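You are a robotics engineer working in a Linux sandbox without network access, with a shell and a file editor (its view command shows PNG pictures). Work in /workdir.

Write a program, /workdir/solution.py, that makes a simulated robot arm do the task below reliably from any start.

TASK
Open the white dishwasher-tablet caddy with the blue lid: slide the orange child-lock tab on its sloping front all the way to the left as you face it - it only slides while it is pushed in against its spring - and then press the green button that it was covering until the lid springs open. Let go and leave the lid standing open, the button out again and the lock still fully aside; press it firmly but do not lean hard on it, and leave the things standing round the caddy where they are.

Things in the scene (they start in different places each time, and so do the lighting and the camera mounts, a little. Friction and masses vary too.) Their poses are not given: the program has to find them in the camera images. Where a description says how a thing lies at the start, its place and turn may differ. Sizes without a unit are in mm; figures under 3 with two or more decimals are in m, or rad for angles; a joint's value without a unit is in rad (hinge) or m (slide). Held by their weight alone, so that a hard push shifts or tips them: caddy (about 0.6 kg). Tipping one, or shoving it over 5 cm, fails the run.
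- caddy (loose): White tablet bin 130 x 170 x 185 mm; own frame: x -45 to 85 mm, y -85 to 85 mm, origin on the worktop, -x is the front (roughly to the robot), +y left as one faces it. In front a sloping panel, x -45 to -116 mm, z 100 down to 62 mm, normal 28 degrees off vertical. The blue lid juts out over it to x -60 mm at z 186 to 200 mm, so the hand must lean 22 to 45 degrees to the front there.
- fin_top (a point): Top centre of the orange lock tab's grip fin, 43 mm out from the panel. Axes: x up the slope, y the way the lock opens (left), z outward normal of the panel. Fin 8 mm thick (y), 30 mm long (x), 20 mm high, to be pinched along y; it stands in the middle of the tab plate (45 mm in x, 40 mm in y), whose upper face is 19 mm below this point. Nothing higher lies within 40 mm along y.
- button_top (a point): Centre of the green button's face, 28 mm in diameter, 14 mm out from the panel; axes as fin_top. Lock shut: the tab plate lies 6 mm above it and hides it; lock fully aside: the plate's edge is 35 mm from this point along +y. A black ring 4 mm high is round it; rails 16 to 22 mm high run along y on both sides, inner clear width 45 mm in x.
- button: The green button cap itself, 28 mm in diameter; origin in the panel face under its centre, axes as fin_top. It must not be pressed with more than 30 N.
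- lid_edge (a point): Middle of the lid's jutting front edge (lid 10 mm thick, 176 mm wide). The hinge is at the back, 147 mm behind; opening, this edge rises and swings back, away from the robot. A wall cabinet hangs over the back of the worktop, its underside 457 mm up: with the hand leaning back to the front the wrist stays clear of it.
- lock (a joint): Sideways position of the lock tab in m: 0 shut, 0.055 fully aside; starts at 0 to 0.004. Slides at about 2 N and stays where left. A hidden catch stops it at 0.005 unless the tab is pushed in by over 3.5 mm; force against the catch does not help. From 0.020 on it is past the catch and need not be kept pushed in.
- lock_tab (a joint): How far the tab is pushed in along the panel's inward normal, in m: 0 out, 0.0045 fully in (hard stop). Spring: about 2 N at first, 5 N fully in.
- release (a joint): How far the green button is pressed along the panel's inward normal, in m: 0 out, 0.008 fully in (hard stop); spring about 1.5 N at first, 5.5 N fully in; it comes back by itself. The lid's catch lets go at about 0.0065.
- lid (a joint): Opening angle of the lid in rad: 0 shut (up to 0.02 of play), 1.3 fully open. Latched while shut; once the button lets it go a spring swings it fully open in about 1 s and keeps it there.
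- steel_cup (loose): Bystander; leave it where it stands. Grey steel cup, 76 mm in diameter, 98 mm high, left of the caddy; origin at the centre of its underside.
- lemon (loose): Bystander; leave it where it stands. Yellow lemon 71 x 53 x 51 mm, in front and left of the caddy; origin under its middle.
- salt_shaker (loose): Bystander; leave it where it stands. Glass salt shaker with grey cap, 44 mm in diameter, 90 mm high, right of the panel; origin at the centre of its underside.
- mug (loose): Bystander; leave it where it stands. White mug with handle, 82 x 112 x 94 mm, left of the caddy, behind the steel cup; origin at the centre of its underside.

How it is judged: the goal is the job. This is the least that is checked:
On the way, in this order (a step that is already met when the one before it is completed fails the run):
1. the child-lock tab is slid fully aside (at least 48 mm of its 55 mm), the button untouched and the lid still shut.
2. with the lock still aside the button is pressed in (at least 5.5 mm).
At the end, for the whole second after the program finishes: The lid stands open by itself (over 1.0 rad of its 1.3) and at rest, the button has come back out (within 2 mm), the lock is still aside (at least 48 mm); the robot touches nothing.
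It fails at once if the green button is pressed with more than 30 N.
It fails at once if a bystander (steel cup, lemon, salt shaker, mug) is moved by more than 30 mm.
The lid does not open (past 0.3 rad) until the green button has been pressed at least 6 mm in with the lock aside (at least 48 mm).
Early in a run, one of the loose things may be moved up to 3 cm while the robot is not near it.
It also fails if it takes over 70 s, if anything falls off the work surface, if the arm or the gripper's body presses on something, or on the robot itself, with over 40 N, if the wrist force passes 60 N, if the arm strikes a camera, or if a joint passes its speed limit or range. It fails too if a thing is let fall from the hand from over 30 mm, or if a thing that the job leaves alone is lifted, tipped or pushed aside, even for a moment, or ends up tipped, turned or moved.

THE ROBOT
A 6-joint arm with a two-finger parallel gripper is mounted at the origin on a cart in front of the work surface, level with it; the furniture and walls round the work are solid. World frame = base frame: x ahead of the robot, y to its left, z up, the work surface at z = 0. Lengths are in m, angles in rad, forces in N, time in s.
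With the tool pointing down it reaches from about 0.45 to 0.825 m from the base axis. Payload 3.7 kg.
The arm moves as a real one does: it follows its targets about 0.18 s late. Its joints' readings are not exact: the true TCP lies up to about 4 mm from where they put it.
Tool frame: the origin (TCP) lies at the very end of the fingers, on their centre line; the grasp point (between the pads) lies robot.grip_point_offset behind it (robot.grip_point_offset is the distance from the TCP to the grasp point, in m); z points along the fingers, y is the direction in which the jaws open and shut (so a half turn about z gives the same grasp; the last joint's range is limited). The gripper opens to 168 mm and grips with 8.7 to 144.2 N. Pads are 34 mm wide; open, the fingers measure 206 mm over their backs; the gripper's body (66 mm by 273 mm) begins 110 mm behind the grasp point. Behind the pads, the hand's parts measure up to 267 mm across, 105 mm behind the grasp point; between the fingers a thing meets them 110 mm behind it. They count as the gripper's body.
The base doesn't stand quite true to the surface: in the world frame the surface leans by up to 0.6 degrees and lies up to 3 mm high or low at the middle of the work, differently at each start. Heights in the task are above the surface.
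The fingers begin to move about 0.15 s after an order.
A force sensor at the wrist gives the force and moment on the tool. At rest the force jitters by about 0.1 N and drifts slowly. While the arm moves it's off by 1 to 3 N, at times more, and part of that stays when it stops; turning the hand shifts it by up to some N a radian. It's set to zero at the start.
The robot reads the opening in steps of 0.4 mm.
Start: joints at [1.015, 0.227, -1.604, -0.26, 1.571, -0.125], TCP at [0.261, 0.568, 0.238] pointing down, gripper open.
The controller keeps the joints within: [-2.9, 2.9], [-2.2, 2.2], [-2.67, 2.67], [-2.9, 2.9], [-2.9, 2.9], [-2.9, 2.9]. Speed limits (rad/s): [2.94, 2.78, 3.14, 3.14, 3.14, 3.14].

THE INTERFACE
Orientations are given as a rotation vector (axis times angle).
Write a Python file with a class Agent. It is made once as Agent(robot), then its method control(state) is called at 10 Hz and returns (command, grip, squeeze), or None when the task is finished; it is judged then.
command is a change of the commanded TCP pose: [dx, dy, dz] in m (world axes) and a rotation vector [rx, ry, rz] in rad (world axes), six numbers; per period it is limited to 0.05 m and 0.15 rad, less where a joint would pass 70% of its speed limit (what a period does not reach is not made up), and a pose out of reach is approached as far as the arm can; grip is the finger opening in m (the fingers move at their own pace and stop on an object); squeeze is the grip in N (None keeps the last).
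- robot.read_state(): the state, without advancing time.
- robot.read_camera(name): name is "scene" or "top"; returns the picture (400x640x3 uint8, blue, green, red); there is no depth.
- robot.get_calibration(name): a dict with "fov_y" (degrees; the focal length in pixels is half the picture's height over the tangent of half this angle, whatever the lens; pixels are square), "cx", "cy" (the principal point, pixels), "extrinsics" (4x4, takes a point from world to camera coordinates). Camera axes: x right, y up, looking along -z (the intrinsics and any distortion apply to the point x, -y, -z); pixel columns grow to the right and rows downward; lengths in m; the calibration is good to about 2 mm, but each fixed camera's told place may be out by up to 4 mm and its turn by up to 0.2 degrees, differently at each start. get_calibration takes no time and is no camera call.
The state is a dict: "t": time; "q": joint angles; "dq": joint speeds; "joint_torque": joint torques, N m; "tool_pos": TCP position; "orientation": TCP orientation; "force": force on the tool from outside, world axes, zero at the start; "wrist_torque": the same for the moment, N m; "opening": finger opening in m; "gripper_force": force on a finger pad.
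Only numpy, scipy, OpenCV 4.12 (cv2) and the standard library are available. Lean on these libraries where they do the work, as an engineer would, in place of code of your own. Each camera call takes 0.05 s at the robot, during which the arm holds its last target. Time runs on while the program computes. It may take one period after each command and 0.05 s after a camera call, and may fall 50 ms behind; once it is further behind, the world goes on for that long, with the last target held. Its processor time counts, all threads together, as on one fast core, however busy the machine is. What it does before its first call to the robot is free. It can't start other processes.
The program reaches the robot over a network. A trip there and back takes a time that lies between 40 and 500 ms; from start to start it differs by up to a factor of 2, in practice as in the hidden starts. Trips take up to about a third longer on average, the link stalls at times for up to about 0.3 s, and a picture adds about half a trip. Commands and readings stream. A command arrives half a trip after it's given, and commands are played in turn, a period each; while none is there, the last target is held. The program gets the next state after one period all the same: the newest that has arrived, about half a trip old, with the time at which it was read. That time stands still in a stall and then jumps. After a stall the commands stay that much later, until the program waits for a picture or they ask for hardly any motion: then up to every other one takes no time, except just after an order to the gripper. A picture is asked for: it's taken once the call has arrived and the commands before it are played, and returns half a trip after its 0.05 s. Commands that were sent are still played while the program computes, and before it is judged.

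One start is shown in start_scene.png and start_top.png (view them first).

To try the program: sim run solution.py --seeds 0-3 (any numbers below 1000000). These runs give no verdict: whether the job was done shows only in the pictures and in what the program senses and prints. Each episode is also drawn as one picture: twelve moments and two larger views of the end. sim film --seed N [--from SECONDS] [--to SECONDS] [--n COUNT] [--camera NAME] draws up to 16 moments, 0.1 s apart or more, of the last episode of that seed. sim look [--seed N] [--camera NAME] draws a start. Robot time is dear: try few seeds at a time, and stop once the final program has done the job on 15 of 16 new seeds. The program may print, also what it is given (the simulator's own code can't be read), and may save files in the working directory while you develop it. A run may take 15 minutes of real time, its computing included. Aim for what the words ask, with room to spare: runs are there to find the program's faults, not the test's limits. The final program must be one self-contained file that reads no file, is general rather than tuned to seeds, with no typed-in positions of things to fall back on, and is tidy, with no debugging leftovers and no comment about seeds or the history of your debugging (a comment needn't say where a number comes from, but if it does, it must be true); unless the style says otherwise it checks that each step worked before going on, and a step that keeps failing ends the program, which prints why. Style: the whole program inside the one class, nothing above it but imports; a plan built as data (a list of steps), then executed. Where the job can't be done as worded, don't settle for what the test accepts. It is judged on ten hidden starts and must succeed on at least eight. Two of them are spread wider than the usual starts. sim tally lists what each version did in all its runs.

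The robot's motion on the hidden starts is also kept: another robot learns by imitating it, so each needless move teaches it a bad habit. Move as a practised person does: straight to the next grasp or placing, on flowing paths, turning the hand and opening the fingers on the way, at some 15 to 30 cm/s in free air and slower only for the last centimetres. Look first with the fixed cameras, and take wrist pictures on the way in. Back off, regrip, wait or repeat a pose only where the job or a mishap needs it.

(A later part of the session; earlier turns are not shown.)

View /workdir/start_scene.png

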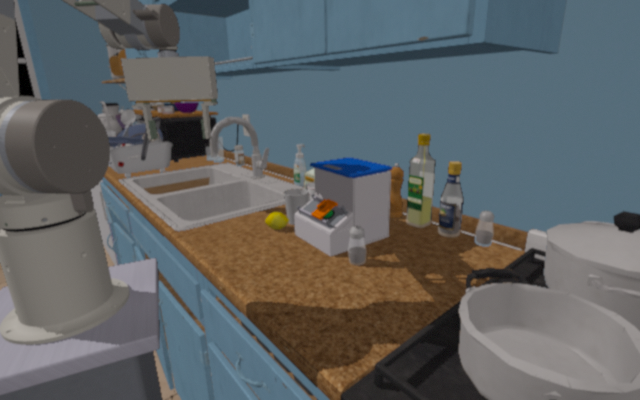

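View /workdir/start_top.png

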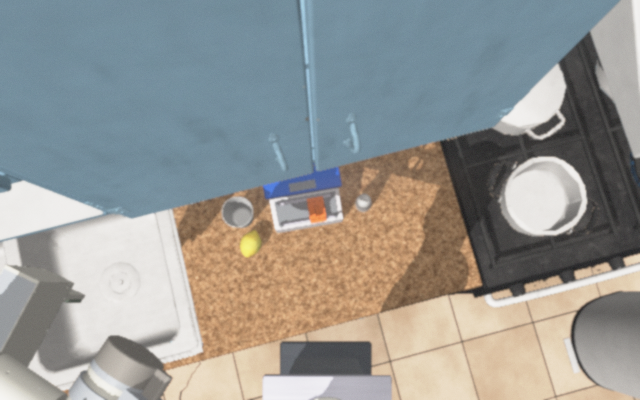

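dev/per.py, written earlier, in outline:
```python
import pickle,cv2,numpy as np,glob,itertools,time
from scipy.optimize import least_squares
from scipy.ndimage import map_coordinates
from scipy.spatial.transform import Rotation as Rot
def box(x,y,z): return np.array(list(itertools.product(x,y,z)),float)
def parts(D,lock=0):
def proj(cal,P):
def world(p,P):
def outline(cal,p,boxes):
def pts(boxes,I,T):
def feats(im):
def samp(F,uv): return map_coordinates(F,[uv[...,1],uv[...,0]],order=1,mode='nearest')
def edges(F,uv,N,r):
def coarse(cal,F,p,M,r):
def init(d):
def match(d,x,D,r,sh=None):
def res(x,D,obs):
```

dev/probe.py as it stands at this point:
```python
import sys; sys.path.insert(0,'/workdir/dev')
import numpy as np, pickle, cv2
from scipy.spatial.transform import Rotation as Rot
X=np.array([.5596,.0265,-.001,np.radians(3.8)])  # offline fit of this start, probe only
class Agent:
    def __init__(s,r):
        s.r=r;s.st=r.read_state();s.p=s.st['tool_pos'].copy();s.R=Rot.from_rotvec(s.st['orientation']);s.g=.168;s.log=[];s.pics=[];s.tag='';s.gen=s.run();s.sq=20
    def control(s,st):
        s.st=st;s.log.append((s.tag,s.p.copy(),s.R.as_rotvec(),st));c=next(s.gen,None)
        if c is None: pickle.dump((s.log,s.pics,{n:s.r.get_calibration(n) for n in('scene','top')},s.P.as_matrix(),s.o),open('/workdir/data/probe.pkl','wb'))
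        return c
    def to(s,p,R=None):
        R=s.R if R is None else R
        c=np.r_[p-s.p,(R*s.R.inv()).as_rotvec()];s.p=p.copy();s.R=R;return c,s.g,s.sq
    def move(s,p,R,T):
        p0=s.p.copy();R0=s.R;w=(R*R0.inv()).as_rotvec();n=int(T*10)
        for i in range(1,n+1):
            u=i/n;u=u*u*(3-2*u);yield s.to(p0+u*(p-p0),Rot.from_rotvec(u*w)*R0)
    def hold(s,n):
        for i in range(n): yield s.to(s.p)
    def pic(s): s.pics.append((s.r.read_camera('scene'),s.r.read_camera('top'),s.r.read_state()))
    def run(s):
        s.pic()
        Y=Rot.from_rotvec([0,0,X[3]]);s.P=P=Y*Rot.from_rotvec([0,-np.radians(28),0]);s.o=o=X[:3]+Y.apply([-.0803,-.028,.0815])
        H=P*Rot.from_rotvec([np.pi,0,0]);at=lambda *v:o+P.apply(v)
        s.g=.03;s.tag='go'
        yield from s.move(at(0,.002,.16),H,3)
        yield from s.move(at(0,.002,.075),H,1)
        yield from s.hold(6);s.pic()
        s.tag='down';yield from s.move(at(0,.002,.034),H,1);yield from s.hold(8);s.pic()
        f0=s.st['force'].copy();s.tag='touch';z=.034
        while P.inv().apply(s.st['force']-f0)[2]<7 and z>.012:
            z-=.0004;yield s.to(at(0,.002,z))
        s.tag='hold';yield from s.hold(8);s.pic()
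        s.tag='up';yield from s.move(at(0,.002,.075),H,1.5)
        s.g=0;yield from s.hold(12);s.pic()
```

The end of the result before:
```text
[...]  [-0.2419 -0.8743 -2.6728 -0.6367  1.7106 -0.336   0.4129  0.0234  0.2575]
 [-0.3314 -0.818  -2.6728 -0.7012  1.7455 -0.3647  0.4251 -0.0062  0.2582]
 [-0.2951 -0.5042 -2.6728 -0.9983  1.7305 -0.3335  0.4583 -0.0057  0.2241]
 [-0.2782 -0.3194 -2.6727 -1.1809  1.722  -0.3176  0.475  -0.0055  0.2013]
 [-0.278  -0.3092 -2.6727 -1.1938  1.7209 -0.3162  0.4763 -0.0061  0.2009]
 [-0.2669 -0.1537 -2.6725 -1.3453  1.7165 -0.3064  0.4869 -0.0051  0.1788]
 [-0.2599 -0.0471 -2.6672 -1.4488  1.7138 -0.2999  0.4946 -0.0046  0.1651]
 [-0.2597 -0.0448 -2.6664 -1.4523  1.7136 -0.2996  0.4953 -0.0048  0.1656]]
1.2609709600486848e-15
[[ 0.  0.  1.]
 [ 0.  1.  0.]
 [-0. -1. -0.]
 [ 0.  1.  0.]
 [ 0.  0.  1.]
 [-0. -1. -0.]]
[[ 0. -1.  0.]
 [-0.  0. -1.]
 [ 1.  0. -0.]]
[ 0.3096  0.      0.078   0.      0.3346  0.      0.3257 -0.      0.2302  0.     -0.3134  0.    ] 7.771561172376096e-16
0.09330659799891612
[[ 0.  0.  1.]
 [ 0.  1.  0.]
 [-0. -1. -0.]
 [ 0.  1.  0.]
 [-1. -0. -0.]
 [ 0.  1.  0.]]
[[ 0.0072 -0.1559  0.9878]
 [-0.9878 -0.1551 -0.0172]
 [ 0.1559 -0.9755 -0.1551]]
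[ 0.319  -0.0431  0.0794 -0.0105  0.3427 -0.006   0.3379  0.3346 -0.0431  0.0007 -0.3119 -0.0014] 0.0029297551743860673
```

```bash
cd /workdir; cat > dev/ik.py <<'E'
import numpy as np
from scipy.spatial.transform import Rotation as Rot
def ik(p,R):
    z=R.as_matrix()[:,2];w=p-.3134*z
    q1=np.arctan2(w[1],w[0])-np.arcsin(.078/np.hypot(*w[:2]))
    side=np.array([-np.sin(q1),np.cos(q1),0]);fw=np.array([np.cos(q1),np.sin(q1),0])
    l=np.cross(z,side);l/=np.linalg.norm(l)
    j=w-.2302*l-[0,0,.3096];a,b=j@fw,j[2];d=np.hypot(a,b)
    c=(d*d-.3346**2-.3257**2)/(2*.3346*.3257);q3=-np.arccos(np.clip(c,-1,1))
    q2=np.arctan2(a,b)-np.arctan2(.3257*np.sin(-q3),.3346+.3257*np.cos(q3))
    return np.array([q1,q2,q3,np.arctan2(l@fw,l[2])-q2+q3,a,b])
if __name__=='__main__':
    np.set_printoptions(suppress=True,linewidth=200,precision=2)
    print(ik(np.array([.2607,.5675,.238]),Rot.from_rotvec([2.644,1.695,0])))
    X=[(647.8,-124.8,-.4),(580.2,97.3,41.5),(535.7,-137.7,-24.1),(599,-73,27.3),(576,31.6,24.2),(559.6,26.5,3.8),(599,-16,19.9),(590.8,-90,-21.2),(576,15.6,13.1),(589,-169,-8.7),(648.5,-94,1.3),(556,87,28.1)]
    for x,y,w in X:
        Y=Rot.from_euler('z',w,degrees=True);P=Y*Rot.from_euler('y',-28,degrees=True);o=np.array([x,y,0])/1e3+Y.apply([-.0803,-.028,.0815])
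        pts=[o+P.apply(v) for v in((0,0,.03),(0,.055,.03),(0,0,.006),(0,0,.055),(0,.055,.055))];out=[]
        for roll in(0,-10,10,-20,20):
            ok=[t for t in range(0,46) if min(ik(p,Y*Rot.from_euler('y',-t,degrees=True)*Rot.from_euler('x',180+roll,degrees=True))[2] for p in pts)>-2.64]
            out.append(next((t-1 for t in range(47) if t not in ok),45))
        print(x,y,w,'max lean for roll 0,-10,10,-20,20:',out, 'high leans',[t for t in range(out[0]+1,46) if min(ik(p,Y*Rot.from_euler('y',-t,degrees=True)*Rot.from_euler('x',180,degrees=True))[2] for p in pts)>-2.64][:1])
E
python3 dev/ik.py
cat > dev/fing.py <<'E'
import sys; sys.path.insert(0,'/workdir/dev')
import numpy as np, pickle
from scipy.spatial.transform import Rotation as Rot
E
python3 - <<'E'
s=open('/workdir/dev/probe.py').read()
s=s[:s.index('    def run')].replace('probe.pkl','fing.pkl')+'''    def run(s):
        s.P=Rot.identity();s.o=0;s.g=0.;s.pic()
        H=lambda a:Rot.from_euler('xz',[180,a],degrees=True)
        yield from s.move(np.array([.47,0,.30]),H(0),2.5)
        yield from s.move(np.array([.29,-.53,.31]),H(-26),2.5)
        yield from s.hold(7);s.pic()
        yield from s.move(s.p,H(-70),1.);yield from s.hold(7);s.pic()
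        yield from s.move(s.p,H(-116),1.);yield from s.hold(7);s.pic()
        s.g=.03;yield from s.hold(8);s.pic()
'''
open('/workdir/dev/fing.py','w').write(s)
E
sim run dev/fing.py --seeds 10; python3 - <<'E'
import pickle,cv2,numpy as np
log,pics,cal,P,o=pickle.load(open('/workdir/data/fing.pkl','rb'))
cv2.imwrite('/workdir/pics/a.png',np.hstack([cv2.resize(p[0][0:230,265:385],None,fx=4,fy=4,interpolation=cv2.INTER_CUBIC) for p in pics[1:]]))
for p in pics: print(p[2]['tool_pos'],p[2]['opening'])
E
```

View /workdir/pics/a.png

```text
[ 1.02  0.23 -1.61 -0.26  0.39  0.24]
647.8 -124.8 -0.4 max lean for roll 0,-10,10,-20,20: [45, 45, 45, 45, 45] high leans []
580.2 97.3 41.5 max lean for roll 0,-10,10,-20,20: [24, 15, 38, 9, 45] high leans []
535.7 -137.7 -24.1 max lean for roll 0,-10,10,-20,20: [12, 14, 11, 17, 11] high leans []
599 -73 27.3 max lean for roll 0,-10,10,-20,20: [30, 20, 45, 13, 45] high leans []
576 31.6 24.2 max lean for roll 0,-10,10,-20,20: [17, 13, 24, 10, 35] high leans []
559.6 26.5 3.8 max lean for roll 0,-10,10,-20,20: [13, 13, 14, 14, 16] high leans []
599 -16 19.9 max lean for roll 0,-10,10,-20,20: [21, 17, 28, 15, 40] high leans []
590.8 -90 -21.2 max lean for roll 0,-10,10,-20,20: [19, 23, 17, 32, 17] high leans []
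576 15.6 13.1 max lean for roll 0,-10,10,-20,20: [16, 14, 19, 14, 25] high leans []
589 -169 -8.7 max lean for roll 0,-10,10,-20,20: [22, 22, 24, 26, 28] high leans []
648.5 -94 1.3 max lean for roll 0,-10,10,-20,20: [45, 45, 45, 45, 45] high leans []
556 87 28.1 max lean for roll 0,-10,10,-20,20: [14, 10, 20, 8, 29] high leans []
seed 10: ran (13.46 s)
  peaks (forces smoothed over 0.04 s; joint_speed as a share of its limit): {'wrist_N': 3.3, 'joint_speed': 0.36}
seed 10 drawn, picture: /workdir/pics/film_14_10.png
1 run
[0.26071899 0.567492   0.23757722] 0.167926
[ 0.29035311 -0.52950858  0.31097959] 0.000374
[ 0.2902959  -0.52966392  0.31103805] 0.000374
[ 0.29026542 -0.52958485  0.31090855] 0.000374
[ 0.29026687 -0.52958425  0.31091138] 0.02992
```

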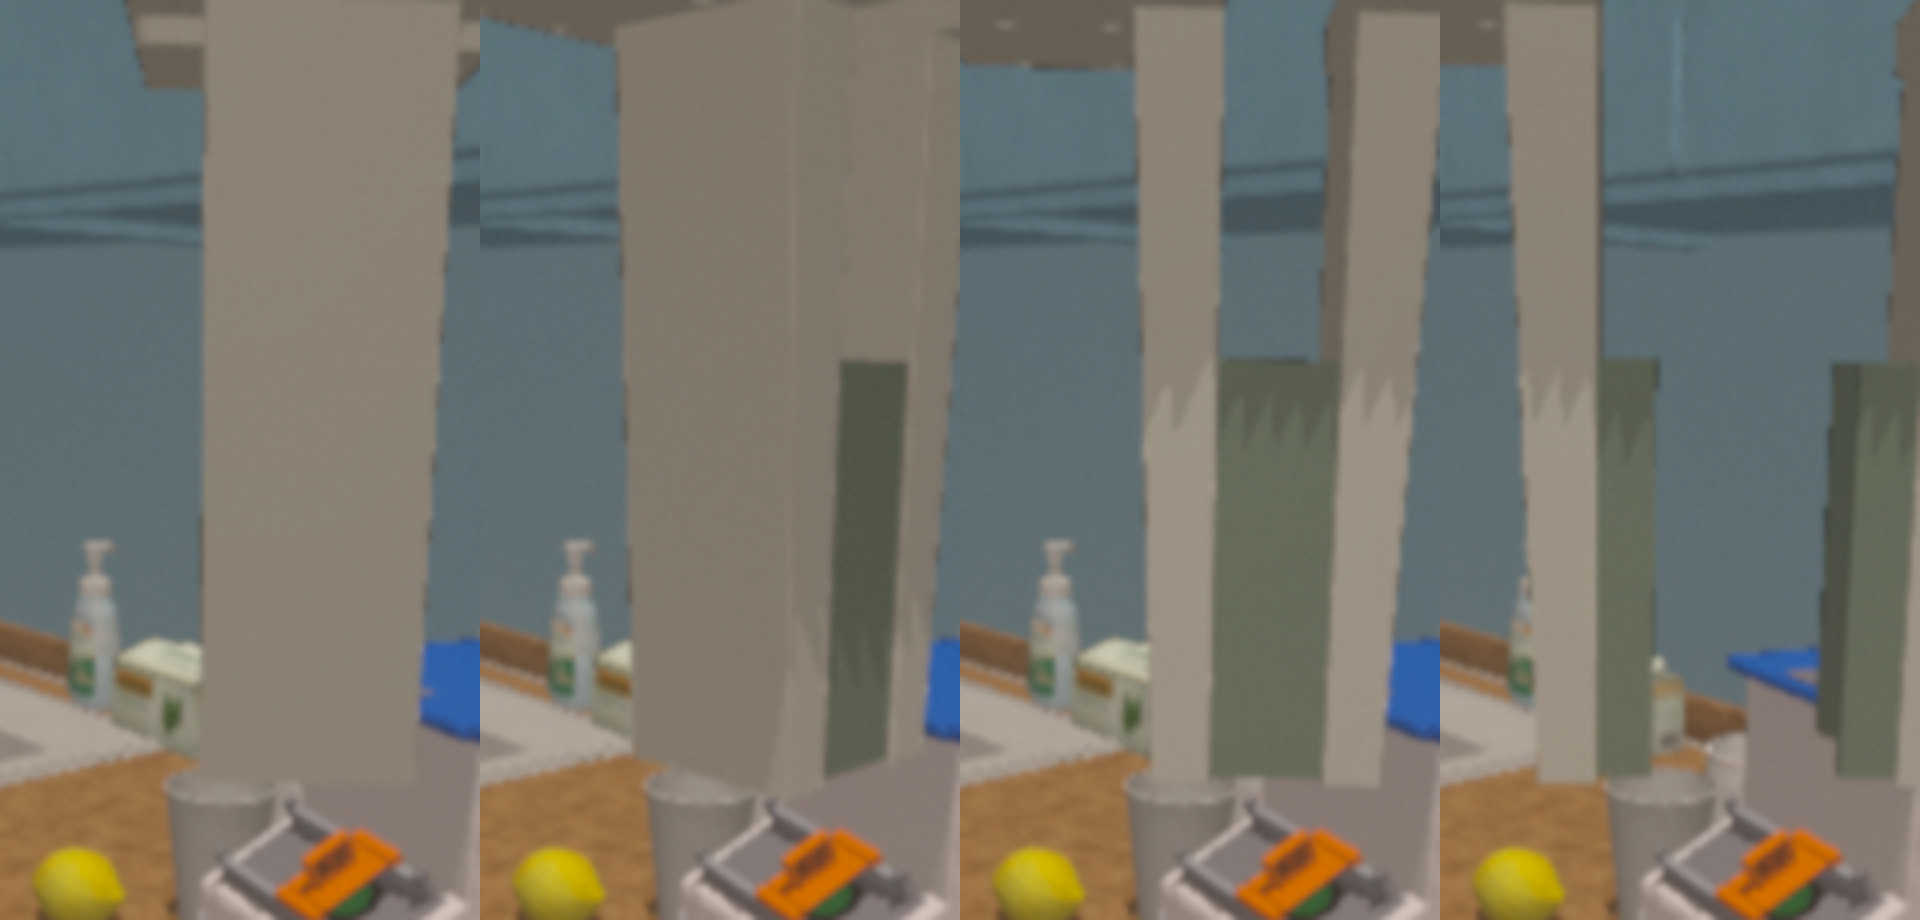

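```bash
cd /workdir; cat > dev/hand.py <<'E'
import sys;sys.path.insert(0,'dev')
from per import *
np.set_printoptions(suppress=True,linewidth=200,precision=2)
H0=dict(bx=.033,by=.1365,b0=.1215,b1=.225,fx=.0185,fy=.019,f0=0.)
def hb(H,op): 
    return [box((-H['bx'],H['bx']),(-H['by'],H['by']),(-H['b1'],-H['b0']))]+[box((-H['fx'],H['fx']),(s*(op/2+.0095),s*(op/2+H['fy'])),(-.1215,-H['f0'])) for s in(1,-1)]
V=[]
for k,f in enumerate(('probe','fing')):
    log,pics,cal,P,o=pickle.load(open('data/%s.pkl'%f,'rb'))
    for p in pics[1:]:
        for j,n in enumerate(('scene','top')):
            if k==0 or j==0: V.append((k,j,cal[n],p[j],p[2]))
def W(H,st): return [Rot.from_rotvec(st['orientation']).apply(b)+st['tool_pos'] for b in hb(H,st['opening'])]
def cedges(im,uv,N,r):
    s=np.arange(-r,r+.01,.25);q=uv[:,None]+s[None,:,None]*N[:,None]
    g=np.sqrt(sum((samp(im[...,c].astype(np.float32),q-N[:,None])-samp(im[...,c].astype(np.float32),q+N[:,None]))**2 for c in range(3)));i=g.argmax(1);m=g.max(1)
    w=np.maximum(g-.6*m[:,None],0)+1e-9
    ok=(m>20)&(i>0)&(i<len(s)-1)&(uv[:,1]>3)&(uv[:,1]<396)
    return uv+((w@s)/w.sum(1))[:,None]*N,ok
H=dict(H0);keys=list(H);off=np.zeros((2,7))
def pj(k,j,cal,P,off): return proj(cal,P+off[k,:3]*1e-3)+off[k,3+2*j:5+2*j]
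for r in(6,4,3,2):
    O=[]
    for k,j,cal,im,st in V:
        B=W(H,st);I,T,N=outline(cal,np.zeros(4),B);q,ok=cedges(im,pj(k,j,cal,pts(B,I,T),off),N,r);O.append((I[ok],T[ok],N[ok],q[ok]))
    def f(v):
        HH=dict(zip(keys,v));of=v[7:].reshape(2,7)
        return np.concatenate([((pj(k,j,cal,pts(W(HH,st),I,T),of)-q)*N).sum(1) for (k,j,cal,im,st),(I,T,N,q) in zip(V,O)]+[v[7:]*.3])
    v=least_squares(f,np.r_[[H[k] for k in keys],off.ravel()],loss='cauchy',f_scale=r/6,x_scale='jac').x;H=dict(zip(keys,v));off=v[7:].reshape(2,7);print(v[:7]*1e3,off.ravel(),np.median(abs(f(v))))
ims=[]
for (k,j,cal,im,st),(I,T,N,q) in list(zip(V,O))[:4]:
    uv=pj(k,j,cal,pts(W(H,st),I,T),off);c=np.maximum(uv.mean(0).astype(int)-100,0)
    im=cv2.resize(im[c[1]:c[1]+200,c[0]:c[0]+200],None,fx=4,fy=4,interpolation=cv2.INTER_CUBIC)
    for u in uv: cv2.circle(im,tuple(((u-c+.5)*4-.5).round().astype(int).tolist()),1,(0,255,0),-1)
    ims.append(cv2.resize(im,(800,800)))
cv2.imwrite('pics/a.png',np.vstack([np.hstack(ims[:2]),np.hstack(ims[2:])]))
E
python3 dev/hand.py
```

View /workdir/pics/a.png

```text
[ 32.02 136.67 157.57 264.38  16.99  20.08  34.98] [  0.65   6.27  -0.55   7.83  12.66   2.19  -6.45   7.1    5.53 -25.    -4.16  16.62   0.     0.  ] 0.7833510556619852
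[ 31.56 136.3  158.6  266.64  16.91  19.44  36.63] [  1.59   5.4    1.58   7.55  14.01   1.71  -5.78   6.49   5.71 -21.94  -3.27  23.55   0.     0.  ] 0.5915047776047428
[ 31.44 136.46 159.08 266.88  16.92  19.4   37.11] [  3.97   6.88   0.56   6.77  13.76   2.65  -4.14   6.85   5.81 -21.89  -3.71  24.49   0.     0.  ] 0.5172382461346017
[ 31.43 137.03 159.8  266.43  16.98  19.36  37.55] [  4.34   6.58  -2.45   6.47  12.35   2.51  -3.74   7.93   6.09 -21.95  -4.93  25.16   0.     0.  ] 0.3948478980429124
```

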